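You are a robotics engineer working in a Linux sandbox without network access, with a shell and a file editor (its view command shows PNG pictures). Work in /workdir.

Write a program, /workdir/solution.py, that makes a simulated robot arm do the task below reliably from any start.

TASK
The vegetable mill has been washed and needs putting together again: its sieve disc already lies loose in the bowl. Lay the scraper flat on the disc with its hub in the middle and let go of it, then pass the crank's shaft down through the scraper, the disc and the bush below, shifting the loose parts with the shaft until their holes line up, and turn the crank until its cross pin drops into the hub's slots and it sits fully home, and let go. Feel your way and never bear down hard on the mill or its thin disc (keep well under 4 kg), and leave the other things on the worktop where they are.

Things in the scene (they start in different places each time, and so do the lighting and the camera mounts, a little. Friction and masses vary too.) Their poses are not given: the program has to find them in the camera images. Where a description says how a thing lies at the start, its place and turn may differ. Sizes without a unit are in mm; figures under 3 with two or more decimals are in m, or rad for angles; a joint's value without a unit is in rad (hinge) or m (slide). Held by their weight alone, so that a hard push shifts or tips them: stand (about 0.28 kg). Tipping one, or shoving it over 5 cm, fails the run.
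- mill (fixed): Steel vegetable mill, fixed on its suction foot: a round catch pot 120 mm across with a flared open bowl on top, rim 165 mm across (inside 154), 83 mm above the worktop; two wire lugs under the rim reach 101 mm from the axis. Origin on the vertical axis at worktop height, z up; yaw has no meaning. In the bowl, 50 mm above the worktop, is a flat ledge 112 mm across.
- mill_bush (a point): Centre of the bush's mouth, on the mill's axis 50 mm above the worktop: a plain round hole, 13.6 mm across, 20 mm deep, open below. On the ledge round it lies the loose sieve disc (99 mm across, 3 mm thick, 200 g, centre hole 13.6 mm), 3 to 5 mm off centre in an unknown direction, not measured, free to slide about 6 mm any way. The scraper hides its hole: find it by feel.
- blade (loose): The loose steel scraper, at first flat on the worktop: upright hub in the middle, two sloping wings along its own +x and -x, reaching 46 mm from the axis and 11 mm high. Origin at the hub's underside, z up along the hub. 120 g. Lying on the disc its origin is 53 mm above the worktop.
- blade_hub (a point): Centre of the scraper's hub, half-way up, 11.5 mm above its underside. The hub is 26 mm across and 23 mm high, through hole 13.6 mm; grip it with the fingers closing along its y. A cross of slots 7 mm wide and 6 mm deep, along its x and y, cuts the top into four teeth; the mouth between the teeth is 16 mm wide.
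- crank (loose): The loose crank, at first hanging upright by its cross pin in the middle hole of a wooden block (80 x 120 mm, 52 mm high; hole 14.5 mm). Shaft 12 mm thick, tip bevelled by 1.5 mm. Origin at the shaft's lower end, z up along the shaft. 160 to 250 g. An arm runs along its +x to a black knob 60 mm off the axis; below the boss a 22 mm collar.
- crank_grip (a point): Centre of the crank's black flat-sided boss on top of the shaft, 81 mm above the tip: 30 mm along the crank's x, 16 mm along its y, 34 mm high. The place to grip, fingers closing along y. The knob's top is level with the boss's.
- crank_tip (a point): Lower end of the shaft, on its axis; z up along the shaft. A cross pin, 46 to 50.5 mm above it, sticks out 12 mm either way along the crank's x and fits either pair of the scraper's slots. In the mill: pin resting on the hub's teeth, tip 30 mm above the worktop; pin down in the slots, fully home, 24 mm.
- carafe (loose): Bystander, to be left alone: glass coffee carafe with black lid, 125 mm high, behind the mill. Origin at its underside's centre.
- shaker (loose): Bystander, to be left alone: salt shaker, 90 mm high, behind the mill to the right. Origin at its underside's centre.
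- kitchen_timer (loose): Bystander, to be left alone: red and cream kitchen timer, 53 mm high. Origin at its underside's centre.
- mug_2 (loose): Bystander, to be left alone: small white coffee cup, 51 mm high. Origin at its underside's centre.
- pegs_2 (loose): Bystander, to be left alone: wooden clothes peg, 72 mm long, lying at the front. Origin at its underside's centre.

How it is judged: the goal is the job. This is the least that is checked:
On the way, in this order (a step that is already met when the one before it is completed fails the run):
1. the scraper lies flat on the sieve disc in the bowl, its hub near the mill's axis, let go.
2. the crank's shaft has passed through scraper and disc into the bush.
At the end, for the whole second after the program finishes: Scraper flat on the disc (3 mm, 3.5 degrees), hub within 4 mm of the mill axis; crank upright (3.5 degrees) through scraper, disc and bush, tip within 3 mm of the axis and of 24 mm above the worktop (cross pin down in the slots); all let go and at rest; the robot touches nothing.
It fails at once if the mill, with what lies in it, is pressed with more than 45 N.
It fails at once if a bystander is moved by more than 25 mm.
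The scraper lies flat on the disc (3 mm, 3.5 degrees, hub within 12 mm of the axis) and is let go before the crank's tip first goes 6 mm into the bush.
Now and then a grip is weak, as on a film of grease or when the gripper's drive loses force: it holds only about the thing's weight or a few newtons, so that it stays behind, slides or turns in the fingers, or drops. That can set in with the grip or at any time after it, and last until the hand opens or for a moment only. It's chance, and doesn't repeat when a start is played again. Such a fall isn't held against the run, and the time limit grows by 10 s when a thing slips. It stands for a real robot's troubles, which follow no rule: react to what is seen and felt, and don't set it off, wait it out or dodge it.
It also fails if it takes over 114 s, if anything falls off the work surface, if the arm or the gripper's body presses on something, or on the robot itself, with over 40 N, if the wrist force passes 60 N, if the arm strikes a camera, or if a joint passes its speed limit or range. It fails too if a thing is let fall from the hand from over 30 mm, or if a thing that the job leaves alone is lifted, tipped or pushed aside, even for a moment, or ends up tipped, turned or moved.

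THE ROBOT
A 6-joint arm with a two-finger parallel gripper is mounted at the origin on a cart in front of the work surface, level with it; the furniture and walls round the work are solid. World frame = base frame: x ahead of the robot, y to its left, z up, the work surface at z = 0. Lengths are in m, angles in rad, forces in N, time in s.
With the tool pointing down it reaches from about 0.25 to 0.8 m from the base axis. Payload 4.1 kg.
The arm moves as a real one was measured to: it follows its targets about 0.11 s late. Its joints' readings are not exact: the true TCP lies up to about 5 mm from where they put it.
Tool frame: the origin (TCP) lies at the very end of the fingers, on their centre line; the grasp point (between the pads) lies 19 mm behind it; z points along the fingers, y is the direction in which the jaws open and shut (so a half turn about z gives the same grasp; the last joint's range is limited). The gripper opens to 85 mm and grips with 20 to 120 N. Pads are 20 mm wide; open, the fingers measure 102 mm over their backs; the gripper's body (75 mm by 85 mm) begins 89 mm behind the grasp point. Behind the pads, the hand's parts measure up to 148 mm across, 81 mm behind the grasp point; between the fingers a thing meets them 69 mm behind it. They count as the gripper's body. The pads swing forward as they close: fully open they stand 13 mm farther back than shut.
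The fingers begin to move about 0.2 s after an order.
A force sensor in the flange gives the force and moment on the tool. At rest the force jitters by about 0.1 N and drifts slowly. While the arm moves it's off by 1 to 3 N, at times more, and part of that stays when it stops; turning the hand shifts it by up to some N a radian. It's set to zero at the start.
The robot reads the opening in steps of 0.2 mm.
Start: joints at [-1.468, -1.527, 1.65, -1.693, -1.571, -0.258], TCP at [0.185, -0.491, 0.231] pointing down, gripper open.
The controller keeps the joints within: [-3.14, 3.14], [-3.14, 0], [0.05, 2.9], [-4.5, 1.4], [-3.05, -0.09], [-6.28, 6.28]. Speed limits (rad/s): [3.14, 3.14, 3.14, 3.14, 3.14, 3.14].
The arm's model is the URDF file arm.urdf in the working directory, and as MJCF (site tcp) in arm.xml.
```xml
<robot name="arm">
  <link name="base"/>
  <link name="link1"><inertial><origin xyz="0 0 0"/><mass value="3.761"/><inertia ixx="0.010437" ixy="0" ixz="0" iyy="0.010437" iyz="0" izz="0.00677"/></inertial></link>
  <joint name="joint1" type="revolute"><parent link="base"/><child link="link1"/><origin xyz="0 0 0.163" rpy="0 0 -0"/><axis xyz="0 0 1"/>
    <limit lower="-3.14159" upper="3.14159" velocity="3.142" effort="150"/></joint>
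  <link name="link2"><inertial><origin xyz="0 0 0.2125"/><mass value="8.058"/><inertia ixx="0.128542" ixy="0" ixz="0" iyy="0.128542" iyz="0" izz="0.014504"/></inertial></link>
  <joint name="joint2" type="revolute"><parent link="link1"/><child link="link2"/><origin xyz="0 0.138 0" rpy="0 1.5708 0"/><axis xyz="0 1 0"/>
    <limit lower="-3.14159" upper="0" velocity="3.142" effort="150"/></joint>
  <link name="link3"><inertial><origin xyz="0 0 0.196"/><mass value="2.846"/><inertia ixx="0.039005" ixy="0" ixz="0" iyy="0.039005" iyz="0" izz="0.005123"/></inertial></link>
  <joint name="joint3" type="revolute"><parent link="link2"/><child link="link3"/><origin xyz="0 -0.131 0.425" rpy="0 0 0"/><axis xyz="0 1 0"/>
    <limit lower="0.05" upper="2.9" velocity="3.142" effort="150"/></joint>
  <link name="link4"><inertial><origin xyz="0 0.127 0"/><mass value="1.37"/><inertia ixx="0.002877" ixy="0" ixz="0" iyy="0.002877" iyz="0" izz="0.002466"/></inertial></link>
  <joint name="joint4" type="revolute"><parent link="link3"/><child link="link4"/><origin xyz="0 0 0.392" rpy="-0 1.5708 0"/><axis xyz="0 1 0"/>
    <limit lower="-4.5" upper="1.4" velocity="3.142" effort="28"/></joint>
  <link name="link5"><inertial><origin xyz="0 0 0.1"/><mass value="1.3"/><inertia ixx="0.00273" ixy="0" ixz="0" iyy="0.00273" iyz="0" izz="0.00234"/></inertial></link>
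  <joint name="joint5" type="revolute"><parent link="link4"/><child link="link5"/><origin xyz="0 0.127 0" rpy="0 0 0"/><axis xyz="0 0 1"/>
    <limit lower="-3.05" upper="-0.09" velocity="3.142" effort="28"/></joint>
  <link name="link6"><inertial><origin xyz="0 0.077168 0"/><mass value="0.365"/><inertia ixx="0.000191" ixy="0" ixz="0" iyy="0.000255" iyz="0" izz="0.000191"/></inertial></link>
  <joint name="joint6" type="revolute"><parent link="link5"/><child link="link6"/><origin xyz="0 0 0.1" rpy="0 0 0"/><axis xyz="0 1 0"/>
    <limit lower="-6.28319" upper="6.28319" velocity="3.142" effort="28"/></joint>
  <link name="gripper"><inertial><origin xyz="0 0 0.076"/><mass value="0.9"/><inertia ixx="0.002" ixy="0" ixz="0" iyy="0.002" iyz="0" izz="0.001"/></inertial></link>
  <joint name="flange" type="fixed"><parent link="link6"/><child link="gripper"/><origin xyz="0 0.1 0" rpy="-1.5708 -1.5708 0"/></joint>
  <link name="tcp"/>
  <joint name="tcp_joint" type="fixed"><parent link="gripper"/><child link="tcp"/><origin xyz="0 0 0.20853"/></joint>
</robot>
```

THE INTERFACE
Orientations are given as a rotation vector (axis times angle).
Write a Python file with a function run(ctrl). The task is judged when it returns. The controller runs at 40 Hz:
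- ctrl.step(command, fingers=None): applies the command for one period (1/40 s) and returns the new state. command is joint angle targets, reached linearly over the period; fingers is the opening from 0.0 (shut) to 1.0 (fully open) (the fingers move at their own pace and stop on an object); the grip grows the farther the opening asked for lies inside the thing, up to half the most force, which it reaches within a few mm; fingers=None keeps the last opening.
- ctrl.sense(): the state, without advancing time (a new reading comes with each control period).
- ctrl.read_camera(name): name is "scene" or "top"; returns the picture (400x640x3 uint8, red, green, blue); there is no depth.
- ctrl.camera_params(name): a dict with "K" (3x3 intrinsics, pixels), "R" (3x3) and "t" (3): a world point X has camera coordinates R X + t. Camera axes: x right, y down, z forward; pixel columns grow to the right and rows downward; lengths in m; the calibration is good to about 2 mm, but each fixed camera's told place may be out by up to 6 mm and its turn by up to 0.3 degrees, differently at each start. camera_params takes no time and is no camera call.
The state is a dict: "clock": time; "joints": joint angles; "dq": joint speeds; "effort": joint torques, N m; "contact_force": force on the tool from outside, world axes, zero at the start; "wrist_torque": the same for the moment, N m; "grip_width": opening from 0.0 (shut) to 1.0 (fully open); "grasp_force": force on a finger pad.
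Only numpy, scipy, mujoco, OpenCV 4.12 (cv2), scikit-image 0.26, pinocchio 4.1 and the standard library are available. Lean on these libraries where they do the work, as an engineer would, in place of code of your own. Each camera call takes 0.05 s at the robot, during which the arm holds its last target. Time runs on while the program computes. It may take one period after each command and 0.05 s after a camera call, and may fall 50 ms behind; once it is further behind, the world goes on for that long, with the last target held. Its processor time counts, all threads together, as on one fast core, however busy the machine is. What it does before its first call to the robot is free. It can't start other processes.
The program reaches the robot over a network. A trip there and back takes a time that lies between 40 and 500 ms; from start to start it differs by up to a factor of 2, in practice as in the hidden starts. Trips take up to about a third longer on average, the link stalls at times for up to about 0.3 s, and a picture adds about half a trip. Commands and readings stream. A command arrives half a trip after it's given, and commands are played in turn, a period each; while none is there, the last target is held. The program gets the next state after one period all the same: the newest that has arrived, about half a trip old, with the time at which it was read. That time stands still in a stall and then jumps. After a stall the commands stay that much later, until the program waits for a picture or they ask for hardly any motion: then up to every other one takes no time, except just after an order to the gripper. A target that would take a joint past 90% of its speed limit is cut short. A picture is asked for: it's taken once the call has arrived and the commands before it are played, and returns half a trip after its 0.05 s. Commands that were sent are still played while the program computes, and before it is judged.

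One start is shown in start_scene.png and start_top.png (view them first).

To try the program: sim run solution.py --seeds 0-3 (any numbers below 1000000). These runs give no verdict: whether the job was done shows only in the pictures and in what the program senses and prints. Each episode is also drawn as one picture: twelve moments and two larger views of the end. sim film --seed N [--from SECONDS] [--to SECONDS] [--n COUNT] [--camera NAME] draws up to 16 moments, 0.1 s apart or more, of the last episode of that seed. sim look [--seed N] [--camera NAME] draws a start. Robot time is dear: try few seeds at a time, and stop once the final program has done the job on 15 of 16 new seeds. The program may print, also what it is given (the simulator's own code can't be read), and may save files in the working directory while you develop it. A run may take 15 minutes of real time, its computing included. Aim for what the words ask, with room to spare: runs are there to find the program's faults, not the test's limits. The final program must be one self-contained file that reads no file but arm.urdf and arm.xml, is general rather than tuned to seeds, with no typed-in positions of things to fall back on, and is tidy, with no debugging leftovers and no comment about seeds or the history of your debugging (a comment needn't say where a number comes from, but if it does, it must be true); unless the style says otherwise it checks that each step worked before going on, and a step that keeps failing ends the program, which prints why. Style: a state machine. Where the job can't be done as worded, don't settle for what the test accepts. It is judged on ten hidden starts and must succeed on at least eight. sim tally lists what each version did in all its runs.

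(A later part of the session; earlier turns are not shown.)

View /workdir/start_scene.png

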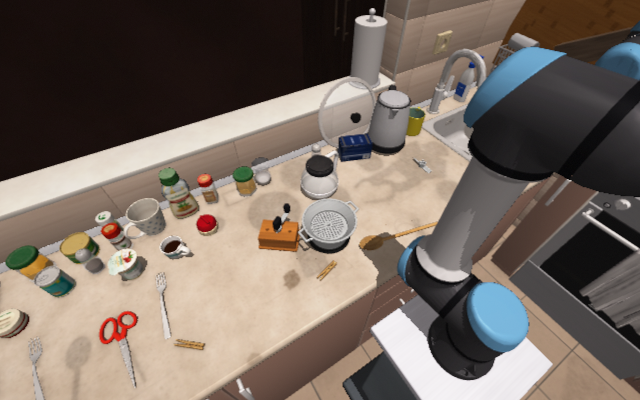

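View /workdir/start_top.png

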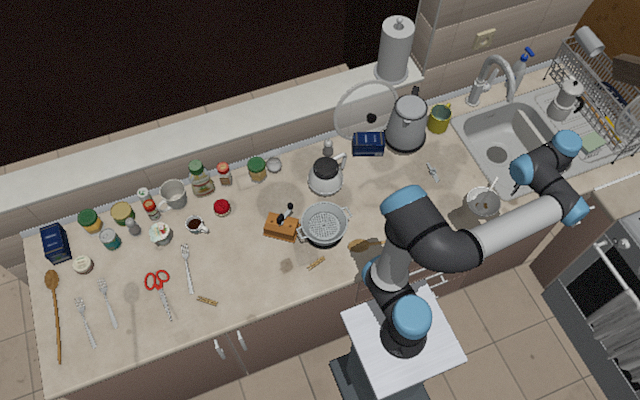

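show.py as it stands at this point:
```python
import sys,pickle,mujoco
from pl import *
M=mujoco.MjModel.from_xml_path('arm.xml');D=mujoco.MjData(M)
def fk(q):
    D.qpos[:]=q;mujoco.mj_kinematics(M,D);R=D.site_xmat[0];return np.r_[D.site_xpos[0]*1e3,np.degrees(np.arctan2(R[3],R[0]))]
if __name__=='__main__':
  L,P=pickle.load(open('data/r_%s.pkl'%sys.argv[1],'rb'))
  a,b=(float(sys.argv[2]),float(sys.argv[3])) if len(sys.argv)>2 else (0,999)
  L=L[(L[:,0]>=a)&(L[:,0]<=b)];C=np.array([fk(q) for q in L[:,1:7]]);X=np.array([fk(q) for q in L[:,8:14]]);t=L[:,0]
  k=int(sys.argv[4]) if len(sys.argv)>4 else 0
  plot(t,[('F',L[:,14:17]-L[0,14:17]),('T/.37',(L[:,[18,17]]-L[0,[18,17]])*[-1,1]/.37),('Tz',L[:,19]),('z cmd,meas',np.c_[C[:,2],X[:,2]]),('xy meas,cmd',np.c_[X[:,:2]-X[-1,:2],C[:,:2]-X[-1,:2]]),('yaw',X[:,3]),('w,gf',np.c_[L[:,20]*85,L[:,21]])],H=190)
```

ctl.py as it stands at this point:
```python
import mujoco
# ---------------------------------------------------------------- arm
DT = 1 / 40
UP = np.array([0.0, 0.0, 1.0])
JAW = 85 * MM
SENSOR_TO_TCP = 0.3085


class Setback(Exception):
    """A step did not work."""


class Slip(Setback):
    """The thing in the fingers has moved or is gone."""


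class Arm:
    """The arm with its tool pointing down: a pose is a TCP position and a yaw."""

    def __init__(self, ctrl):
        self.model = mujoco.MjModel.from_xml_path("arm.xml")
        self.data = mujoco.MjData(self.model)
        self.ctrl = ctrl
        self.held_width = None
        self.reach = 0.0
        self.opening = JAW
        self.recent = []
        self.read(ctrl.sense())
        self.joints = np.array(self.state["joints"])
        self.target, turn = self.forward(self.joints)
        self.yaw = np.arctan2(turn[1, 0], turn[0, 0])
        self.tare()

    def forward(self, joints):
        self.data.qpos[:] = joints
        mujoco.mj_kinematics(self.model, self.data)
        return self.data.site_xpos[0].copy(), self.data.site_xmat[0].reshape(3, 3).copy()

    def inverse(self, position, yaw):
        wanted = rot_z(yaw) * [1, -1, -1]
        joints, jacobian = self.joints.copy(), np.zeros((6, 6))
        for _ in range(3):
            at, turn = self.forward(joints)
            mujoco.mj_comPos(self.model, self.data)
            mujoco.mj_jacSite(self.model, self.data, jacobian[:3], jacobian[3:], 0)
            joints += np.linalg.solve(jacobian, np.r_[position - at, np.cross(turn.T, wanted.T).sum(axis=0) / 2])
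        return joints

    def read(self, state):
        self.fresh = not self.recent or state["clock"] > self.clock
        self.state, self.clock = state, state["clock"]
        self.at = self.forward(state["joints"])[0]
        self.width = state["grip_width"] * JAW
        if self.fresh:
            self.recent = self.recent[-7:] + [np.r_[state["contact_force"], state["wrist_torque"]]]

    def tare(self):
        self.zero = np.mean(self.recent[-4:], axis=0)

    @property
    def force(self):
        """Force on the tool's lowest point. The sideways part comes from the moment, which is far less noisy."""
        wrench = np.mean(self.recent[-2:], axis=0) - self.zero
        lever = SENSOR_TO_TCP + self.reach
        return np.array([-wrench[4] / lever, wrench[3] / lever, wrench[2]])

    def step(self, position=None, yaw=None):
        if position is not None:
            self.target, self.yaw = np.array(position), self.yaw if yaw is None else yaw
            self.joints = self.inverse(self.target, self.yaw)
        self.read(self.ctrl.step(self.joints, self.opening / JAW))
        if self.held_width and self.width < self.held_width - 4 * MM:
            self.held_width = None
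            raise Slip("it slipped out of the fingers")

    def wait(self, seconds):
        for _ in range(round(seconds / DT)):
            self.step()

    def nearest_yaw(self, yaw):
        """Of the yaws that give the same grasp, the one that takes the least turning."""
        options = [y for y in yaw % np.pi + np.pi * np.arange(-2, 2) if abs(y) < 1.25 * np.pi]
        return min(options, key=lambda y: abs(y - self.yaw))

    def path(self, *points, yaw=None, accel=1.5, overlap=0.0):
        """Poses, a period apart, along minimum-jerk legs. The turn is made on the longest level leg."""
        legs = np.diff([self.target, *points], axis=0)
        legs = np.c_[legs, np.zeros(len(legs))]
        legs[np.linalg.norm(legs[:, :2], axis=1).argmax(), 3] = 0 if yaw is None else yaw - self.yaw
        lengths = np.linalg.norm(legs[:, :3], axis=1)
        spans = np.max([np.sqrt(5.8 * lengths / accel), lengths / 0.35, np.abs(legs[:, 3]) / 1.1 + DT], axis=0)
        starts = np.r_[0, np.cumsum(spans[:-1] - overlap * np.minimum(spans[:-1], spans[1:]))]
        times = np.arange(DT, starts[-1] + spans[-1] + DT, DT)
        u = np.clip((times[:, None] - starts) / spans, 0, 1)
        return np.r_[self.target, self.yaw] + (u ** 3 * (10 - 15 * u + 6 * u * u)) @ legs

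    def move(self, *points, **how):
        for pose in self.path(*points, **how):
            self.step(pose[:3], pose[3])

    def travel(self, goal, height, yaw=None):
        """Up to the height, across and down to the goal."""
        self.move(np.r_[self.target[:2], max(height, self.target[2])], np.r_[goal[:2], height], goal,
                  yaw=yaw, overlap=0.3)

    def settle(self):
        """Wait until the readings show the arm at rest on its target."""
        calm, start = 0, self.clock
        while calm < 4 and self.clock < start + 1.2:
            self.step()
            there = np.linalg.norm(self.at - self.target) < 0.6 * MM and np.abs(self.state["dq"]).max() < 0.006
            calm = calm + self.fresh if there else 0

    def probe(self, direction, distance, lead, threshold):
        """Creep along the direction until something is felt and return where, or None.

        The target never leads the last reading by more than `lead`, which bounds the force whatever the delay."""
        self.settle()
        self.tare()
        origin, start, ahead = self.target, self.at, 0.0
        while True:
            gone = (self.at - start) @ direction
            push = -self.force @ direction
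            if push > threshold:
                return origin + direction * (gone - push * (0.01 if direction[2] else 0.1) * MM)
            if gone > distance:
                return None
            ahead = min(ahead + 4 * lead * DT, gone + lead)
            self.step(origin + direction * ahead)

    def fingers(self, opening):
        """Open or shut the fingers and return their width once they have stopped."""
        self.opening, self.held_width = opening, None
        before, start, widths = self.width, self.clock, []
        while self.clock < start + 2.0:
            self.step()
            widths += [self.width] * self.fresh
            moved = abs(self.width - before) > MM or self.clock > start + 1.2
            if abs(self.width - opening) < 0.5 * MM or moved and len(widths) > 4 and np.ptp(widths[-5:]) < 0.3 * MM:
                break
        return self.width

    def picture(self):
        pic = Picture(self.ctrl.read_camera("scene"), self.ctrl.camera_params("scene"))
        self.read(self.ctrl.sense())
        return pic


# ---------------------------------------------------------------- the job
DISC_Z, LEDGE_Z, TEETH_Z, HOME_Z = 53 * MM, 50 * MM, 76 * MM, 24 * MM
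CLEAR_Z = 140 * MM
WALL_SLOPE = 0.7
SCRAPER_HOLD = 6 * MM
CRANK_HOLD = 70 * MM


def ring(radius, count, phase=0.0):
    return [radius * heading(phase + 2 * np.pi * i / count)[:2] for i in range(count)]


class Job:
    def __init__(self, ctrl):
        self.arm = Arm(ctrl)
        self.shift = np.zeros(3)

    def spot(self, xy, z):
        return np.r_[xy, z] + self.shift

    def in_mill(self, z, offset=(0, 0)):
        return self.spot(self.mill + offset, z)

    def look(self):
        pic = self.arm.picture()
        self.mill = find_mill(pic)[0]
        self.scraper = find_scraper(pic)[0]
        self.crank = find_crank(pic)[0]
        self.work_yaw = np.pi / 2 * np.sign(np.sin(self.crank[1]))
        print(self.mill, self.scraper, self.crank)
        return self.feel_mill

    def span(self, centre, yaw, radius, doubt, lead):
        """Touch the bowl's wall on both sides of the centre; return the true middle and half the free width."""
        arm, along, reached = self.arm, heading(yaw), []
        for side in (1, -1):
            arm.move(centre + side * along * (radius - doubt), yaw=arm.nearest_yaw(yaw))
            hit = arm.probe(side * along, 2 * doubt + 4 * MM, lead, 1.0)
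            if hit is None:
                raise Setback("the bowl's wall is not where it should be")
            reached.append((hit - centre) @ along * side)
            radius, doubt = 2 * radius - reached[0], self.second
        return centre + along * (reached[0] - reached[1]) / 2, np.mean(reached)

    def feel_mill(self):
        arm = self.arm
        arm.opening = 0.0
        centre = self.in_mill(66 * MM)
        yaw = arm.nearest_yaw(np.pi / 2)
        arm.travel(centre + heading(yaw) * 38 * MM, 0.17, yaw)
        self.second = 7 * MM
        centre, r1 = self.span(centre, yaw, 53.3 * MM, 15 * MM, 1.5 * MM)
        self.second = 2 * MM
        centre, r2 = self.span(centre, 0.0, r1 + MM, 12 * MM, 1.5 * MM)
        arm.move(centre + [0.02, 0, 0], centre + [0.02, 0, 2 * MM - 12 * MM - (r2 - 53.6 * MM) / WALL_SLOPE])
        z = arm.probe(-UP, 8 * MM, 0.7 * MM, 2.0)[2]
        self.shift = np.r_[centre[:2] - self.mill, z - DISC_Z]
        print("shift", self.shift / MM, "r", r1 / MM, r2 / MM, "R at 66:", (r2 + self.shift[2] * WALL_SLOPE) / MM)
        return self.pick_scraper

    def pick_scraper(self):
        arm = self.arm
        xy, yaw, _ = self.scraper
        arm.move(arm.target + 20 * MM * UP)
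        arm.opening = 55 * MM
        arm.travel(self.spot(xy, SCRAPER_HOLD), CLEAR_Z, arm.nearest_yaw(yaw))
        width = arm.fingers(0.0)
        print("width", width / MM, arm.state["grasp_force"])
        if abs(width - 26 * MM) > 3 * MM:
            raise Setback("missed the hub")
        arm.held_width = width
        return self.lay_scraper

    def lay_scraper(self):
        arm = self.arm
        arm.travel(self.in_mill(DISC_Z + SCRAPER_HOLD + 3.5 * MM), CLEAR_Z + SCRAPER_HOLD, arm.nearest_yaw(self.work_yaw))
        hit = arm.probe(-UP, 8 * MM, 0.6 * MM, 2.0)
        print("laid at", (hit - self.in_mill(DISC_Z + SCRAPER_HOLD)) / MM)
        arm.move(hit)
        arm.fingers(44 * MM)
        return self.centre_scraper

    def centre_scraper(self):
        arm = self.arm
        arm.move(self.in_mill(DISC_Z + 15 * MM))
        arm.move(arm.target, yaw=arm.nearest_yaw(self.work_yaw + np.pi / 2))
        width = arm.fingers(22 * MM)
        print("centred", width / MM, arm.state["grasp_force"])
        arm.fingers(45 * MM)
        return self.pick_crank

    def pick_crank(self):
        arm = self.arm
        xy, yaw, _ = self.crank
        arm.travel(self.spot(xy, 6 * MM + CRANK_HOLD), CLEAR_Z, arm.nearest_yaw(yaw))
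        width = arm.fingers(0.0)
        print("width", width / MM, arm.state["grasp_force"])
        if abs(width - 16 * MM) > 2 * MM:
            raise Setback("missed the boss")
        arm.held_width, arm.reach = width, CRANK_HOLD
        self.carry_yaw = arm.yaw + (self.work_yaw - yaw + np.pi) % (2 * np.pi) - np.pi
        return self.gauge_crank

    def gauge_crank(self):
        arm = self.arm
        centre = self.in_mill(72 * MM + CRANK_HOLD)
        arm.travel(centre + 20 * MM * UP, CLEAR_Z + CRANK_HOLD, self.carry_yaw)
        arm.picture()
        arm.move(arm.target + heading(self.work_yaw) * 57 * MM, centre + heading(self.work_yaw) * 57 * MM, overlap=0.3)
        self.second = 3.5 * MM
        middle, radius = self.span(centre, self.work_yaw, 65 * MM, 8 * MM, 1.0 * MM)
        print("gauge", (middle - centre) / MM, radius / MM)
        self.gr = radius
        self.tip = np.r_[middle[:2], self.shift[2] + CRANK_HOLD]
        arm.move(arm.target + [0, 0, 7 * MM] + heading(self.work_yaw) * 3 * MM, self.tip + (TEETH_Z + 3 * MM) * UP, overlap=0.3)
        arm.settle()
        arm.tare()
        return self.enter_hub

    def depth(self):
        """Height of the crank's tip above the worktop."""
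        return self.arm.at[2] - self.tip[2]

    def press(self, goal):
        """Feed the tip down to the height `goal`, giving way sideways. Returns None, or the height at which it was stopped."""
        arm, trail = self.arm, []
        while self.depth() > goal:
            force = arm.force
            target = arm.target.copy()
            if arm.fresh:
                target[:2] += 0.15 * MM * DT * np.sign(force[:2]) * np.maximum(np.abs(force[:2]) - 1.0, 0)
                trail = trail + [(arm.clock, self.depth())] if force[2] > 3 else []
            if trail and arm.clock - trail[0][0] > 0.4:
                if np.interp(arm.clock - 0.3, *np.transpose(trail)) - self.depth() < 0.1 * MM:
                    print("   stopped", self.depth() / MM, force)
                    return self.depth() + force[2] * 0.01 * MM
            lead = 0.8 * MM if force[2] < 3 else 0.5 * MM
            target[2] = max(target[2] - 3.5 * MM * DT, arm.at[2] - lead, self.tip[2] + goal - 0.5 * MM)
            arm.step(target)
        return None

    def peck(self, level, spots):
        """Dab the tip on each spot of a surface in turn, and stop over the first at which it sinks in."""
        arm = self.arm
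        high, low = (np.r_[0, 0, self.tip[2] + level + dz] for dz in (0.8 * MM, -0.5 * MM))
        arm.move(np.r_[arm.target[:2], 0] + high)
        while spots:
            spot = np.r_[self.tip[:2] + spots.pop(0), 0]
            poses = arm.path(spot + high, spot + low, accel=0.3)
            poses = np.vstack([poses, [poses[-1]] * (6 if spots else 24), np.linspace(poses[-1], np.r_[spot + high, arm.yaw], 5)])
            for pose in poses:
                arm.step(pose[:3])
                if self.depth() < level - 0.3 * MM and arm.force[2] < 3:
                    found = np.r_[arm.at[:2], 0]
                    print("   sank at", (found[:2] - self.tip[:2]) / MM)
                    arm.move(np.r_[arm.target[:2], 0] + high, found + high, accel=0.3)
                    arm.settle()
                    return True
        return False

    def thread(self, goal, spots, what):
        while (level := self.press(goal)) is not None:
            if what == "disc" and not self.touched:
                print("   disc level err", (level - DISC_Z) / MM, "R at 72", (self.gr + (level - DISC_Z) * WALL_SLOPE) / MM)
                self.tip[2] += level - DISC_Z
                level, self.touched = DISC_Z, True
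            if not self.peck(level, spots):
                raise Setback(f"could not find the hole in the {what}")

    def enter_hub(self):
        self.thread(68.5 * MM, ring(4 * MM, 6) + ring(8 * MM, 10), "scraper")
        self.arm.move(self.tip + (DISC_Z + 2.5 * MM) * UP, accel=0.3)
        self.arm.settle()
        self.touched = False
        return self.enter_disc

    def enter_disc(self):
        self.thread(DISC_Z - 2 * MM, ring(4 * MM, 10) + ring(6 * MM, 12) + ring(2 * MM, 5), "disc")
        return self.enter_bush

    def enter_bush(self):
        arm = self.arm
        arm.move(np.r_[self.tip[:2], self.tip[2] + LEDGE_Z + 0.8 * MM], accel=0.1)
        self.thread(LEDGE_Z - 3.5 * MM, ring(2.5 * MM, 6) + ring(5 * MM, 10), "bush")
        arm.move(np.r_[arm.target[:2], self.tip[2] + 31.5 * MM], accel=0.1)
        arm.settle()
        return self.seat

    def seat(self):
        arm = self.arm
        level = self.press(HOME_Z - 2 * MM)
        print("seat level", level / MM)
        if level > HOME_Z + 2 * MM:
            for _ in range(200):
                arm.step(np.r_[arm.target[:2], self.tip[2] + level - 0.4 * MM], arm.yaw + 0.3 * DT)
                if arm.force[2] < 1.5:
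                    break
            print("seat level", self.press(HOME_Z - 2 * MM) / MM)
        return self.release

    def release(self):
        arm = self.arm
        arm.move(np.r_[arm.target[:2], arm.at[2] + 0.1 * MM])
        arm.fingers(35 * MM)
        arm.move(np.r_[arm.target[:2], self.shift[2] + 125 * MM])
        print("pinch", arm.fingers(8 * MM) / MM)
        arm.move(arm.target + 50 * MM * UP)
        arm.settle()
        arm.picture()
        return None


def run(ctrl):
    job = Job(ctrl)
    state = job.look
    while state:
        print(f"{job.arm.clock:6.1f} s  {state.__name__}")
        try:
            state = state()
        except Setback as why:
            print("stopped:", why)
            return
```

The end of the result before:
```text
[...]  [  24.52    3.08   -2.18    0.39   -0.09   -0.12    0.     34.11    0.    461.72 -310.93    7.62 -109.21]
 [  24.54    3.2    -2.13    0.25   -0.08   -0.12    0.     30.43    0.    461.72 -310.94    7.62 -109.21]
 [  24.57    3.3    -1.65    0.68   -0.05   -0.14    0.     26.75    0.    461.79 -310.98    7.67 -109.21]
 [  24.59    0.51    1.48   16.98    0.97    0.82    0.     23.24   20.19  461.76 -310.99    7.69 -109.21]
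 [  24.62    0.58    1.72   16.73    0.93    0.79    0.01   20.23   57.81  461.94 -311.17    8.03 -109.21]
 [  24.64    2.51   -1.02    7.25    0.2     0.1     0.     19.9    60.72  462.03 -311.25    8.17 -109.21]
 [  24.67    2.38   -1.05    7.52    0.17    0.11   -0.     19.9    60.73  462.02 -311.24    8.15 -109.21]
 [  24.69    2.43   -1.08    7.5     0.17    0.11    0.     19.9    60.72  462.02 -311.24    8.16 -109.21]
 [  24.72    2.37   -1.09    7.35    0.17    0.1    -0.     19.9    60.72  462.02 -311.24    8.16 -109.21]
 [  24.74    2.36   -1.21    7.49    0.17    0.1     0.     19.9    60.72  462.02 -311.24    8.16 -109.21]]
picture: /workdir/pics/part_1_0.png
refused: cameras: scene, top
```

```bash
cd /workdir; python - <<'E'
s=open('ctl.py').read()
s=s.replace("""        self.width = state["grip_width"] * JAW
""","""        self.squeeze = state["grasp_force"]
        self.width = state["grip_width"] * JAW + self.squeeze * 0.1 * MM
""")
s=s.replace("""        legs = np.diff([self.target, *points], axis=0)
""","""        corners = np.array([self.target, *points])
        legs = np.diff(corners, axis=0)
""")
s=s.replace("""        spans = np.max([np.sqrt(5.8 * lengths / accel), lengths / 0.35, np.abs(legs[:, 3]) / 1.1 + DT], axis=0)
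""","""        wrist = np.abs(legs[:, 3] - np.diff(np.arctan2(corners[:, 1], corners[:, 0])))
        spans = np.max([np.sqrt(5.8 * lengths / accel), lengths / 0.35, wrist / 1.15 + DT], axis=0)
""")
s=s.replace("if abs(self.width - opening) < 0.5 * MM or","if abs(self.width - opening) < 0.5 * MM and self.squeeze < 1 or")
s=s.replace("15 * MM, 1.5 * MM)","13 * MM, 2.2 * MM)").replace("12 * MM, 1.5 * MM)","12 * MM, 2.2 * MM)").replace("r1 + MM","r1").replace("self.second = 2 * MM","self.second = 3 * MM").replace("yaw) * 38 * MM","yaw) * 40.3 * MM")
s=s.replace("""            arm.move(centre + side * along * (radius - doubt), yaw""","""            arm.move(*([arm.target + (centre - arm.target) * 0.06] if abs(arm.yaw - arm.nearest_yaw(yaw)) > 0.1 else []), centre + side * along * (radius - doubt), overlap=0.7, yaw""")
open('ctl.py','w').write(s)
E
cat vis.py ctl.py tail.py > dev.py; sim run dev.py --seeds 0
```

```text
seed 0: ran (36.32 s, 0.11 s of it while the program computed)
  peaks (forces smoothed over 0.04 s; joint_speed as a share of its limit): {'wrist_N': 20.23, 'joint_speed': 0.66}
  printed:
    data/r_284954.pkl
       0.0 s  look
    [0.462 0.061] (array([ 0.457, -0.31 ]), np.float64(1.2354276481826996), np.float64(0.5485855800653595)) (array([0.492, 0.284]), np.float64(5.446328584861826), np.float64(0.469172817305382))
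       0.3 s  feel_mill
    shift [ 4.454 -0.859  1.638] r 53.019998386742635 52.92312483844069 R at 66: 54.06982513543172
      18.5 s  pick_scraper
    width 25.97180224949996 60.73441593762254
      22.4 s  lay_scraper
    laid at [0.    0.    0.628]
      28.3 s  centre_scraper
    centred 24.353710344788563 19.471529677393846
      31.5 s  pick_crank
    width 18.839405573710618 61.312088523991406
    stopped: missed the boss
seed 0 drawn, picture: /workdir/pics/film_18_0.png
1 run
```

```bash
cd /workdir; python show.py 284954 21 36; python -c "
from show import *
np.set_printoptions(precision=2,suppress=True,linewidth=200)
L,P=pickle.load(open('data/r_284954.pkl','rb'))
print(np.c_[L[-12:,0],L[-12:,14:20],L[-12:,20]*85,L[-12:,21],[fk(q) for q in L[-12:,8:14]]])
im=cv2.imread('pics/film_18_0.png');cv2.imwrite('z2.png',cv2.resize(im[820:1000,780:980],None,fx=5,fy=5,interpolation=cv2.INTER_CUBIC))"
```

View /workdir/z.png

View /workdir/z2.png

```text
[[ 34.51  -2.01  -0.38   0.18  -0.01   0.05   0.01  36.62   0.   496.87 283.08  77.64 -47.95]
 [ 34.52  -1.99  -0.17   0.37  -0.01   0.06   0.    34.11   0.   496.88 283.09  77.63 -47.95]
 [ 34.55  -2.02  -0.24   0.24  -0.     0.05   0.    30.43   0.   496.89 283.09  77.63 -47.95]
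 [ 34.58  -1.96  -0.29   0.11  -0.     0.05   0.01  25.42   0.   496.89 283.09  77.63 -47.95]
 [ 34.61  -2.07  -0.19   0.22  -0.01   0.05   0.01  21.74   0.   496.89 283.09  77.63 -47.95]
 [ 34.63   0.67   3.95   2.37   0.87  -0.63   0.01  18.06   1.05 496.92 283.12  77.65 -47.95]
 [ 34.66  -5.27  -1.16   5.8   -0.64   1.06  -0.01  14.55  25.35 496.99 283.14  77.72 -47.95]
 [ 34.68  -2.72  -0.39   4.32  -0.11   0.14   0.01  12.71  61.42 497.03 283.1   77.82 -47.95]
 [ 34.7   -2.19   0.29   3.58  -0.     0.01   0.02  12.71  61.33 497.07 283.11  77.87 -47.95]
 [ 34.73  -2.14   0.3    3.18  -0.01  -0.01   0.02  12.71  61.31 497.1  283.13  77.89 -47.95]
 [ 34.75  -2.09   0.24   3.19  -0.    -0.     0.02  12.71  61.31 497.1  283.13  77.89 -47.95]
 [ 34.77  -1.99   0.24   3.35  -0.01  -0.01   0.02  12.71  61.31 497.1  283.14  77.9  -47.95]]
```

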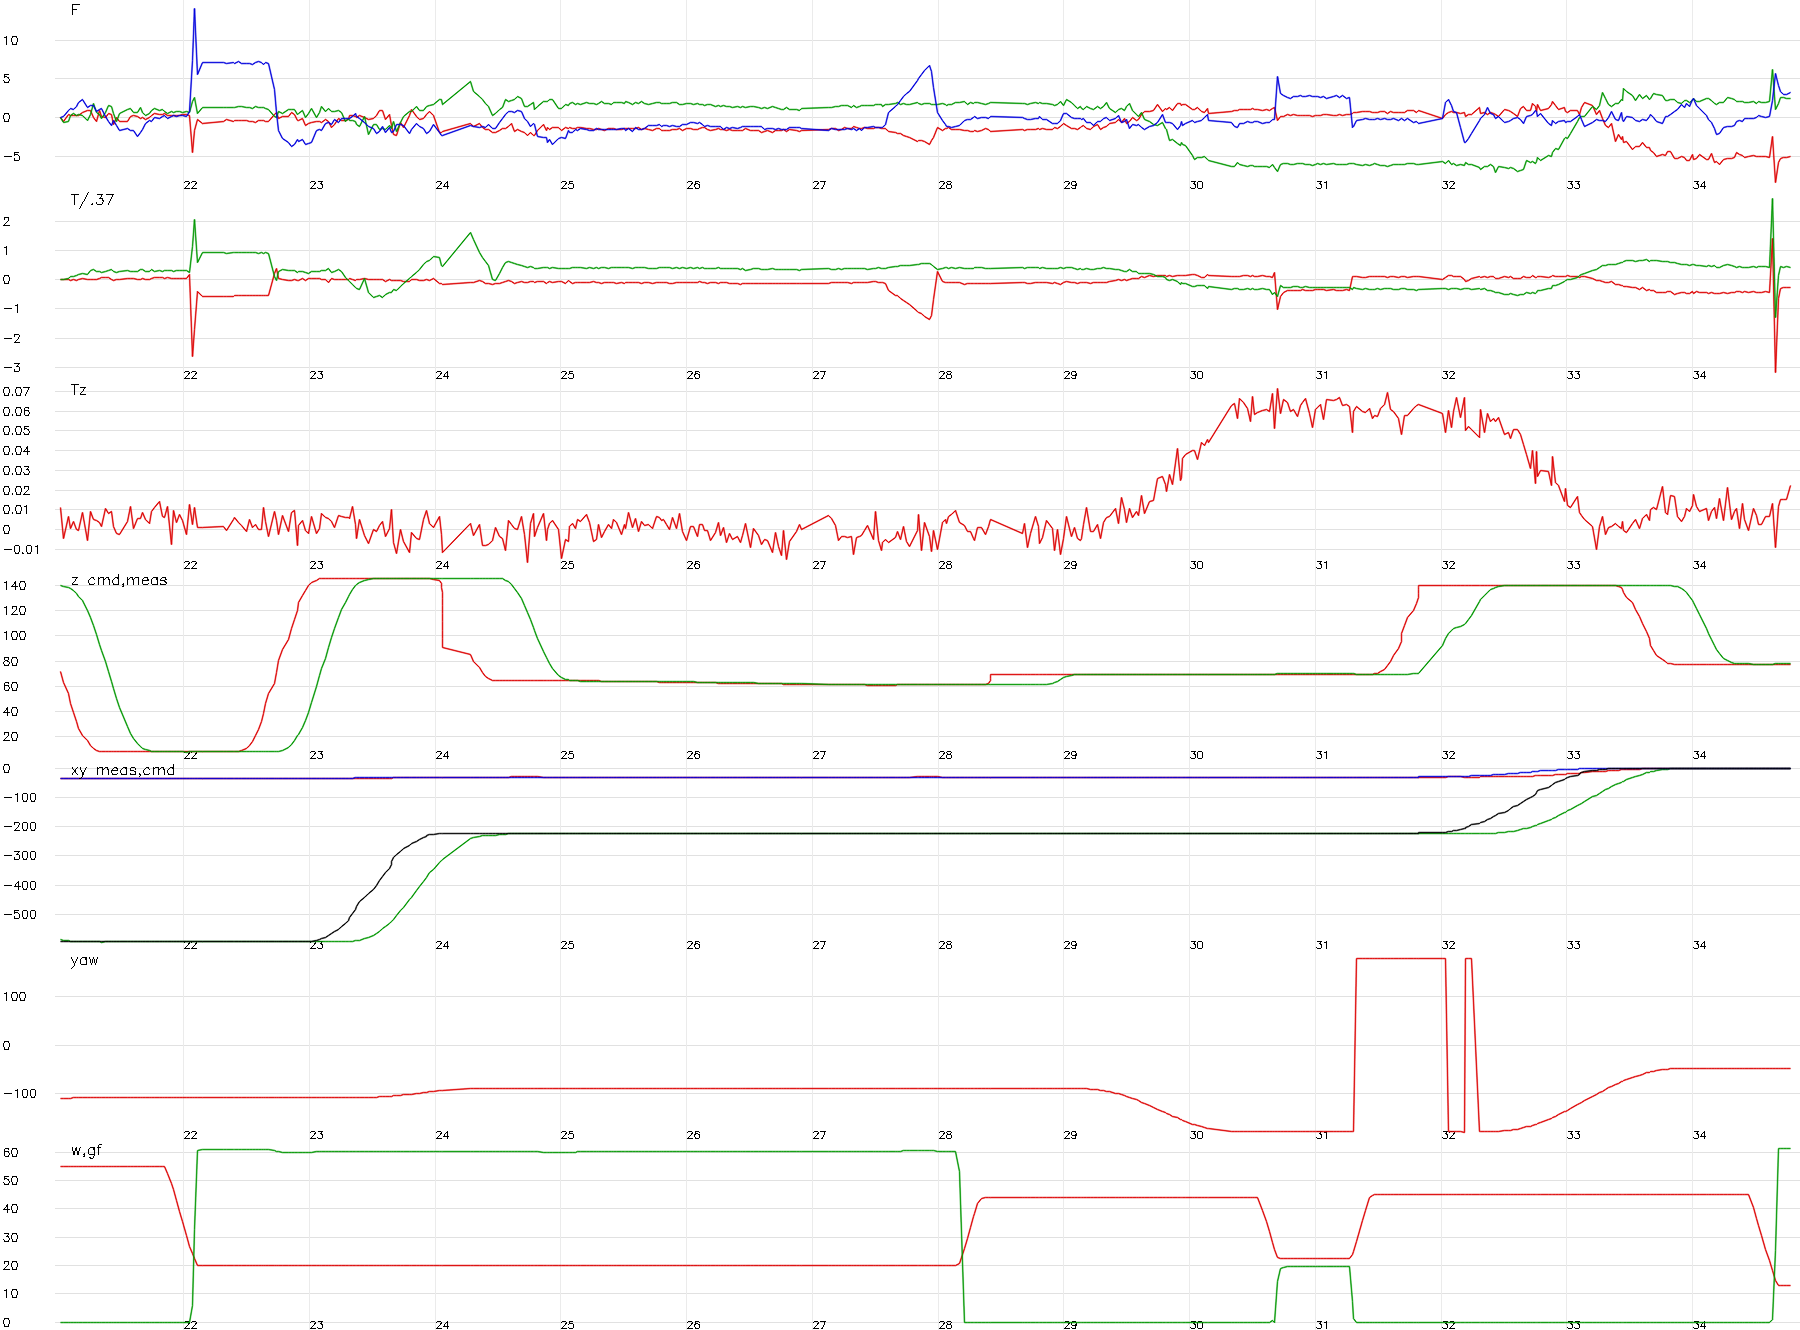

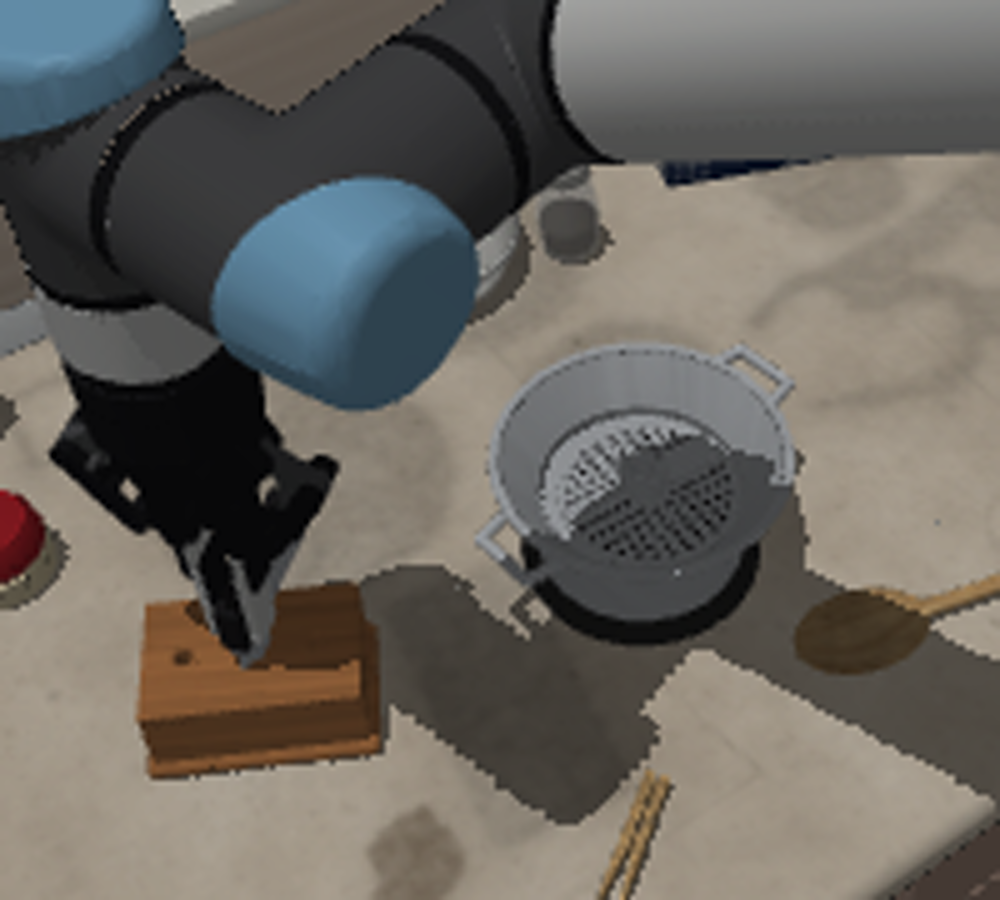

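```bash
cd /workdir; python - <<'E'
s=open('ctl.py').read()
s=s.replace("* JAW + self.squeeze * 0.1 * MM","* JAW")
s=s.replace("if abs(width - 26 * MM) > 3 * MM:","if not 17 * MM < width < 28 * MM:").replace("if abs(width - 16 * MM) > 2 * MM:","if not 10 * MM < width < 18 * MM:")
s=s.replace("self.work_yaw = np.pi / 2 * np.sign(np.sin(self.crank[1]))","self.work_yaw = np.pi / 2")
s=s.replace("        print(self.mill, self.scraper, self.crank)\n","")
s=s.replace("""        xy, yaw, _ = self.crank
        arm.travel(self.spot(xy, 6 * MM + CRANK_HOLD), CLEAR_Z, arm.nearest_yaw(yaw))""","""        xy, yaw, _ = self.crank
        arm.travel(self.spot(xy, 6 * MM + CRANK_HOLD), CLEAR_Z, arm.nearest_yaw(yaw))""")
open('ctl.py','w').write(s)
E
cat vis.py ctl.py tail.py > dev.py; sim run dev.py --seeds 0-1
```

```text
seed 0: ran (50.91 s, 0.28 s of it while the program computed)
  peaks (forces smoothed over 0.04 s; joint_speed as a share of its limit): {'wrist_N': 19.92, 'joint_speed': 0.69}
  printed:
    data/r_284954.pkl
       0.0 s  look
       0.3 s  feel_mill
    shift [ 4.459 -0.829  1.64 ] r 53.02681718984653 52.9281575471543 R at 66: 54.07630535076047
      18.6 s  pick_scraper
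    width 19.898360655737704 60.71982192224823
      22.4 s  lay_scraper
    laid at [0.    0.    0.631]
      28.4 s  centre_scraper
    centred 22.406557377049175 19.465717147104442
      31.5 s  pick_crank
    width 12.708196721311475 61.30773431039415
      34.9 s  gauge_crank
    stopped: the bowl's wall is not where it should be
seed 1: ran (43.77 s, 0.28 s of it while the program computed)
  peaks (forces smoothed over 0.04 s; joint_speed as a share of its limit): {'wrist_N': 18.15, 'joint_speed': 0.66}
  printed:
    data/r_280567.pkl
       0.0 s  look
       0.2 s  feel_mill
    shift [-1.758 -4.658  2.094] r 52.73209829384126 52.67118132636006 R at 66: 54.13697762690856
      16.4 s  pick_scraper
    width 19.898360655737704 60.77973788342206
      19.4 s  lay_scraper
    laid at [0.    0.    0.902]
      24.3 s  centre_scraper
    centred 22.406557377049175 19.358363095088862
      27.1 s  pick_crank
    width 12.708196721311475 61.24945691710309
      29.6 s  gauge_crank
    stopped: the bowl's wall is not where it should be
seed 0 drawn, picture: /workdir/pics/film_20_0.png
seed 1 drawn, picture: /workdir/pics/film_20_1.png
2 run
```

```bash
cd /workdir; python show.py 284954 37.5 52; python -c "
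from show import *
J=[]
for n in (284954,280567):
  L,P=pickle.load(open('data/r_%d.pkl'%n,'rb'));J.append(cv2.resize(P[1][2][100:260,270:400,::-1],None,fx=6,fy=6,interpolation=cv2.INTER_CUBIC))
im=cv2.imread('pics/film_20_0.png');J.append(cv2.resize(im[820:980,840:970],None,fx=6,fy=6,interpolation=cv2.INTER_CUBIC));cv2.imwrite('z2.png',np.hstack(J))"
```

View /workdir/z.png

View /workdir/z2.png

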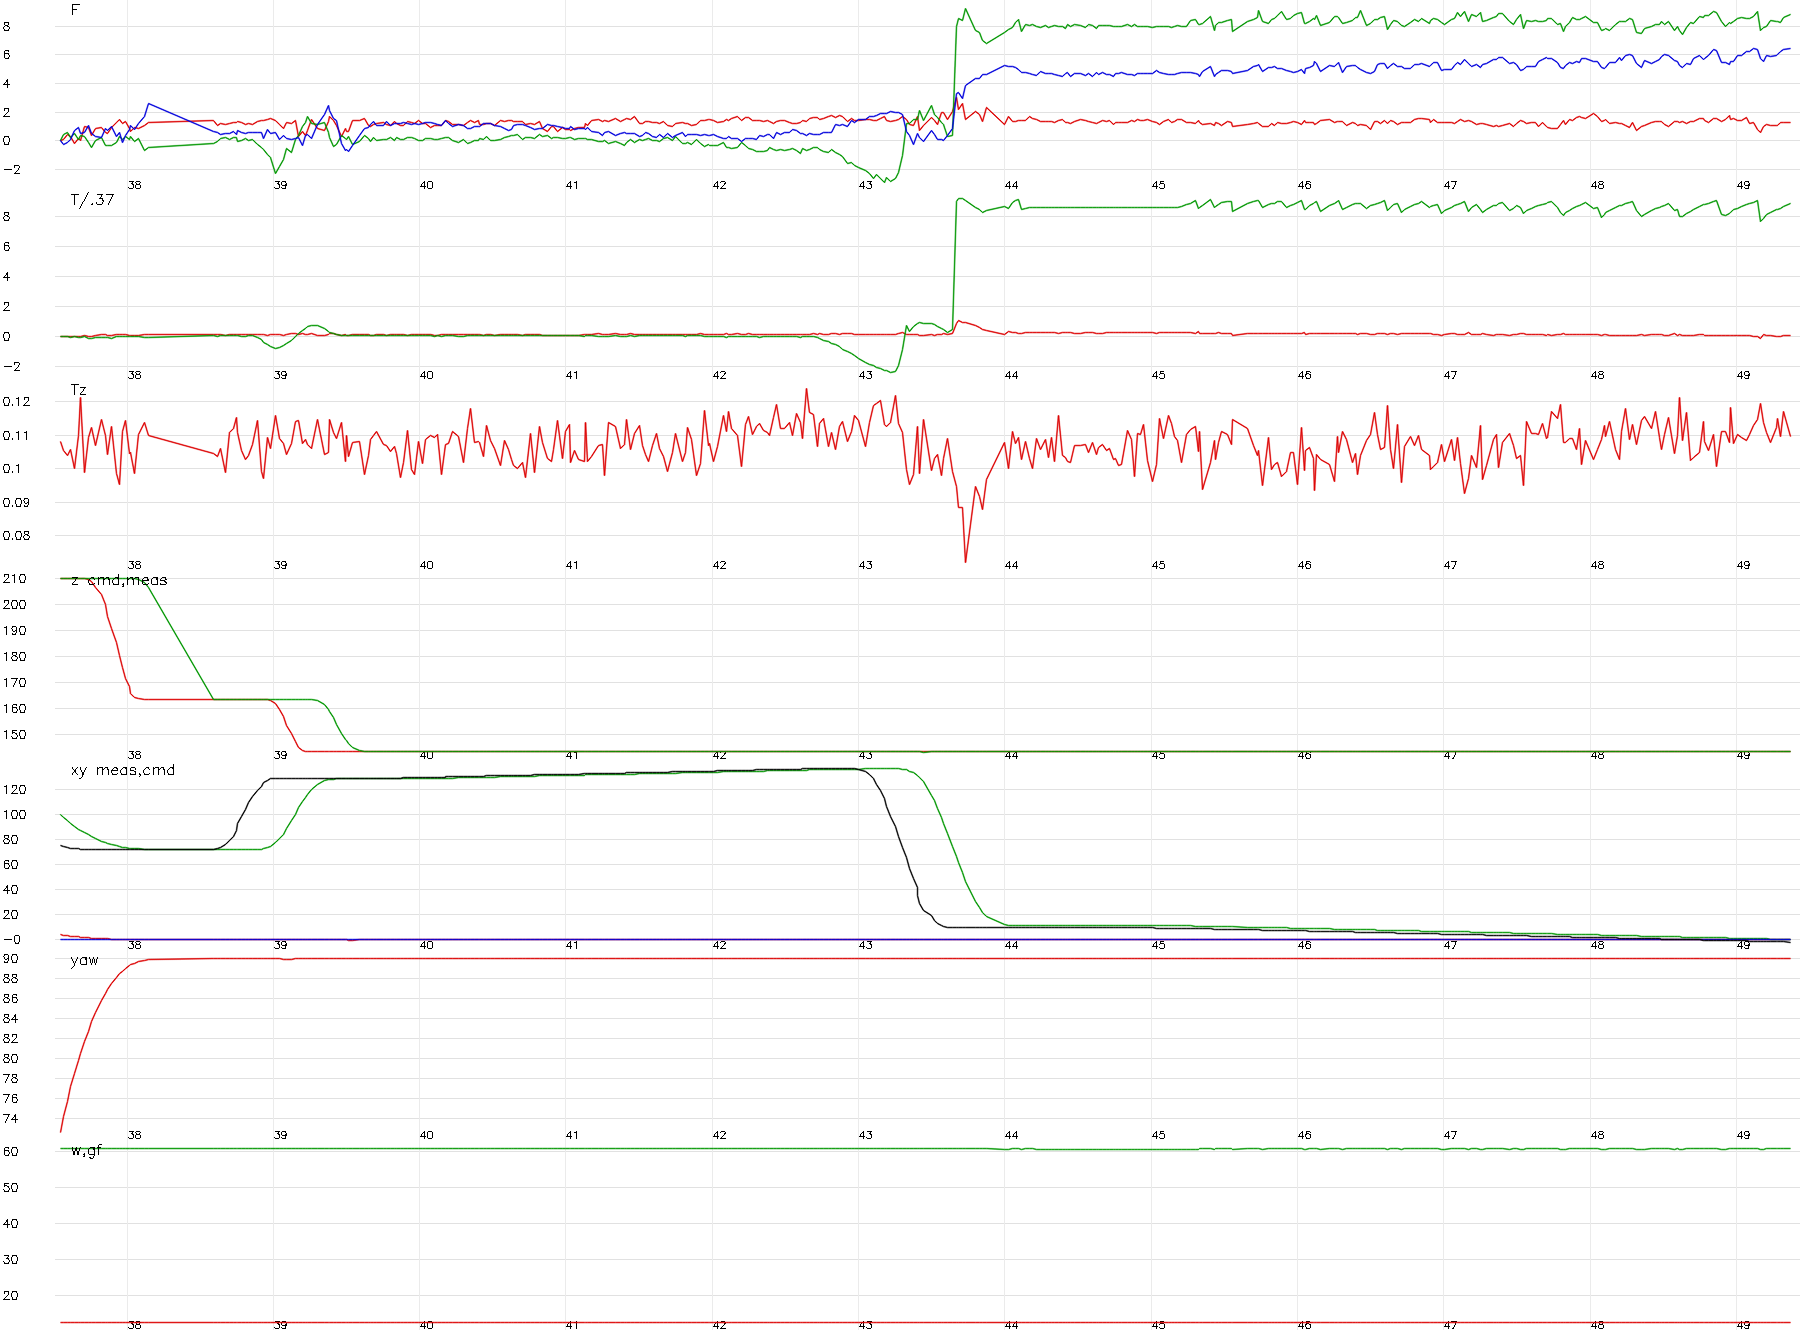

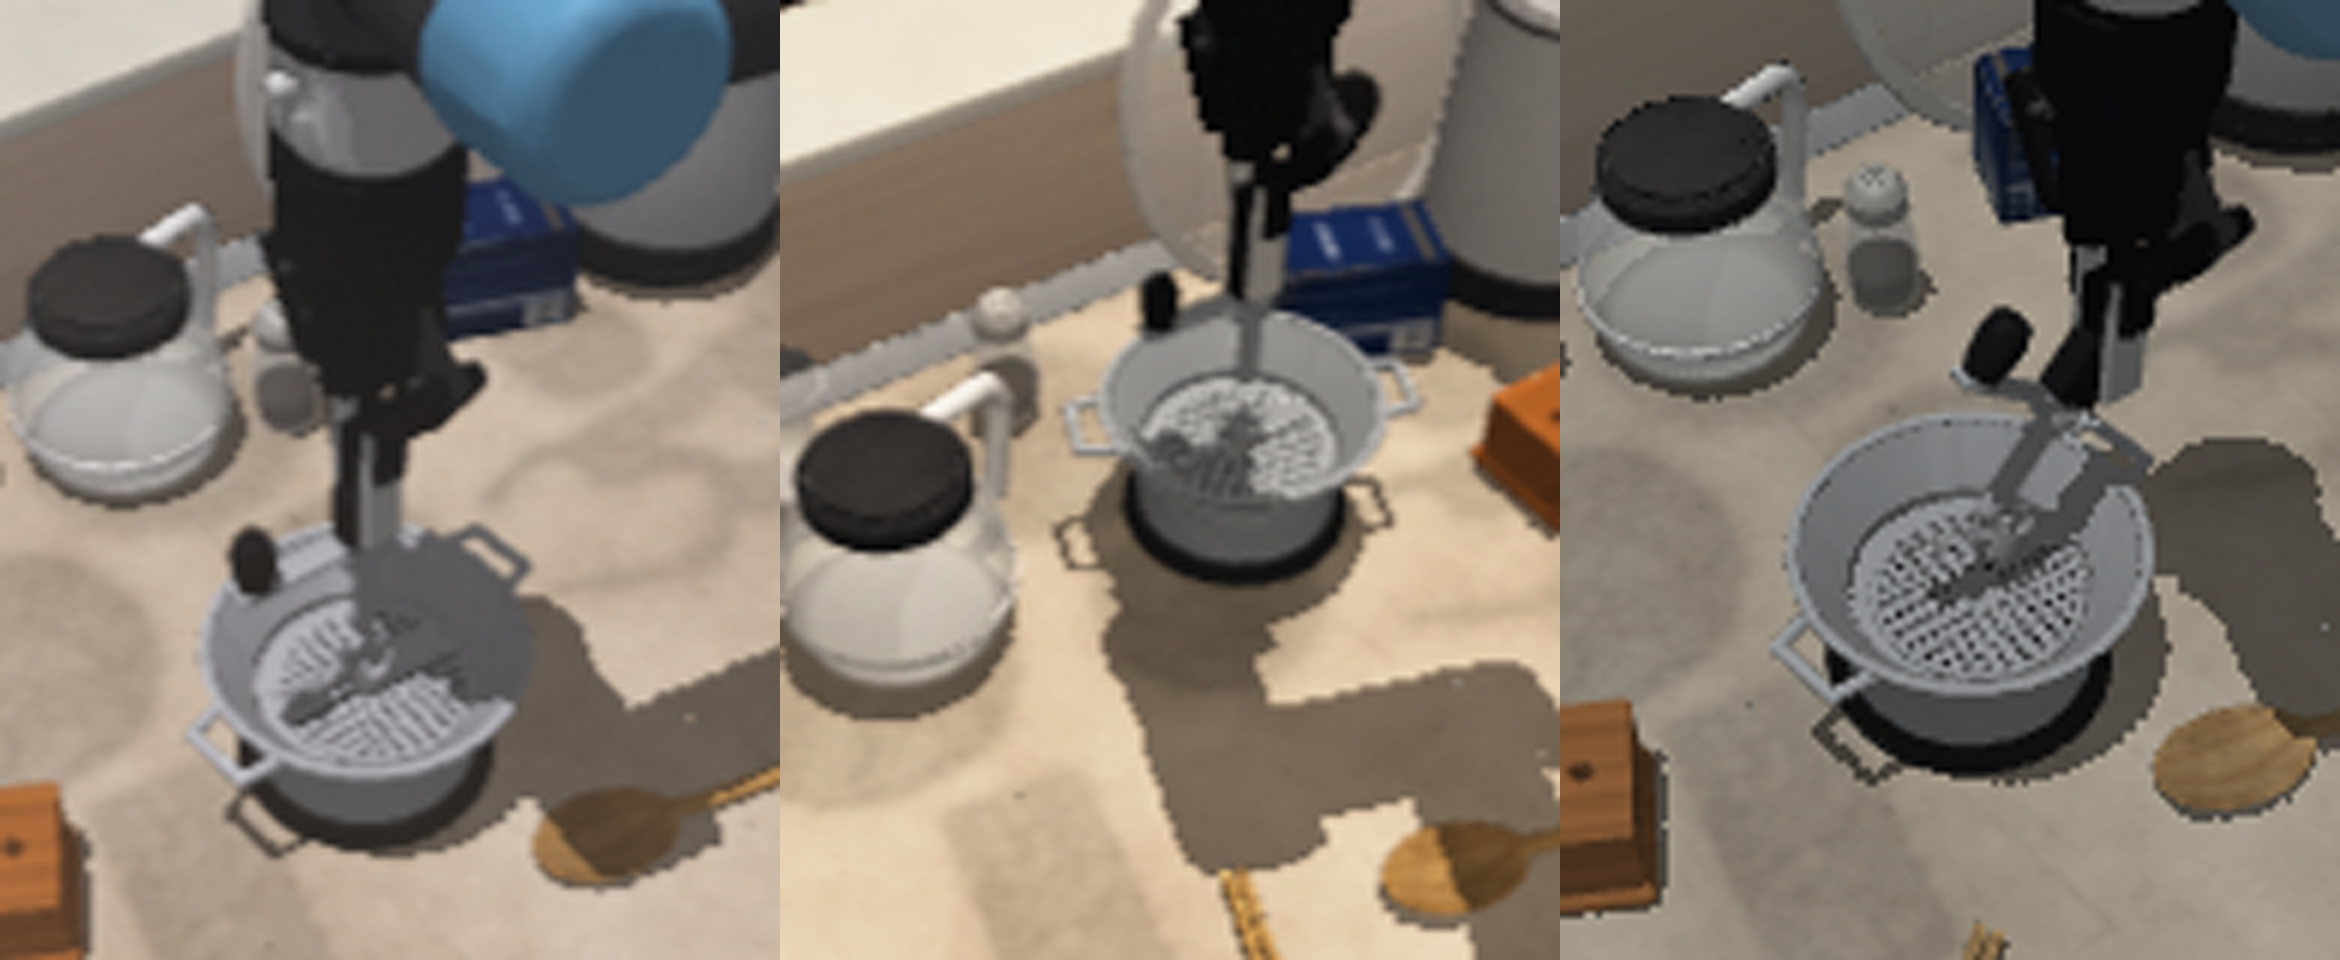

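```bash
cd /workdir; python - <<'E'
s=open('ctl.py').read()
a=s.index("            arm.move(*([arm.target + (centre");b=s.index("            hit = arm.probe(side")
s=s[:a]+"""            start = centre + side * along * (radius - doubt)
            if np.linalg.norm(start - arm.target) > MM:
                back = arm.target + (centre - arm.target) * [0.08, 0.08, 0] + hop * UP
                arm.move(back, start + hop * UP, start, overlap=0.6, yaw=arm.nearest_yaw(yaw))
"""+s[b:]
s=s.replace("def span(self, centre, yaw, radius, doubt, lead):","def span(self, centre, yaw, radius, doubt, lead, hop=0.0):")
s=s.replace("""        arm.move(arm.target + heading(self.work_yaw) * 57 * MM, centre + heading(self.work_yaw) * 57 * MM, overlap=0.3)
""","")
s=s.replace("65 * MM, 8 * MM, 1.0 * MM)","65 * MM, 7 * MM, 1.4 * MM, 14 * MM)")
s=s.replace("arm.move(arm.target + [0, 0, 7 * MM] + heading(self.work_yaw) * 3 * MM, self.tip + (TEETH_Z + 3 * MM) * UP, overlap=0.3)","arm.move(arm.target + 12 * MM * UP + heading(self.work_yaw) * 5 * MM, self.tip + (TEETH_Z + 8 * MM) * UP, self.tip + (TEETH_Z + 3 * MM) * UP, overlap=0.5)")
s=s.replace("push * (0.01 if direction[2] else 0.1) * MM","push * (0.01 if direction[2] else 0.25 if self.reach else 0.1) * MM")
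open('ctl.py','w').write(s)
E
cat vis.py ctl.py tail.py > dev.py; sim run dev.py --seeds 0-1
```

```text
seed 0: ran (72.53 s, 0.16 s of it while the program computed)
  peaks (forces smoothed over 0.04 s; joint_speed as a share of its limit): {'wrist_N': 19.27, 'joint_speed': 0.69}
  printed:
    data/r_284954.pkl
       0.0 s  look
       0.3 s  feel_mill
    shift [ 4.453 -0.853  1.634] r 53.00743476286517 52.93847324040937 R at 66: 54.08228440953852
      18.6 s  pick_scraper
    width 19.898360655737704 60.735032617812976
      22.4 s  lay_scraper
    laid at [0.   0.   0.62]
      28.3 s  centre_scraper
    centred 22.406557377049175 19.480135008925572
      31.5 s  pick_crank
    width 12.708196721311475 61.311183229554445
      34.8 s  gauge_crank
    gauge [ 0.    -0.626  0.   ] 64.77079464412891
      45.8 s  enter_hub
      51.4 s  enter_disc
       stopped 52.8386120982253 [-1.425  0.085  7.94 ]
       disc level err -0.0819891618962787 R at 72 64.71340223080152
       sank at [-4.125  0.057]
      59.6 s  enter_bush
      63.5 s  seat
       stopped 23.97959840107891 [-2.317  0.141  9.999]
    seat level 24.0795867301159
      67.9 s  release
    pinch 8.193442622950819
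seed 1: ran (31.91 s, 0.24 s of it while the program computed)
  peaks (forces smoothed over 0.04 s; joint_speed as a share of its limit): {'wrist_N': 15.7, 'joint_speed': 0.66}
  printed:
    data/r_280567.pkl
       0.0 s  look
       0.2 s  feel_mill
    shift [-1.743 -4.653  2.089] r 52.737144196076024 52.69407680632898 R at 66: 54.15605806143827
      16.6 s  pick_scraper
    width 19.898360655737704 60.79382117721252
      19.6 s  lay_scraper
    laid at [0.    0.    0.899]
      24.5 s  centre_scraper
    centred 22.406557377049175 19.370502161909826
      27.4 s  pick_crank
    width 12.708196721311475 61.28878108256686
      29.8 s  gauge_crank
    stopped: it slipped out of the fingers
seed 0 drawn, picture: /workdir/pics/film_22_0.png
seed 1 drawn, picture: /workdir/pics/film_22_1.png
2 run
```

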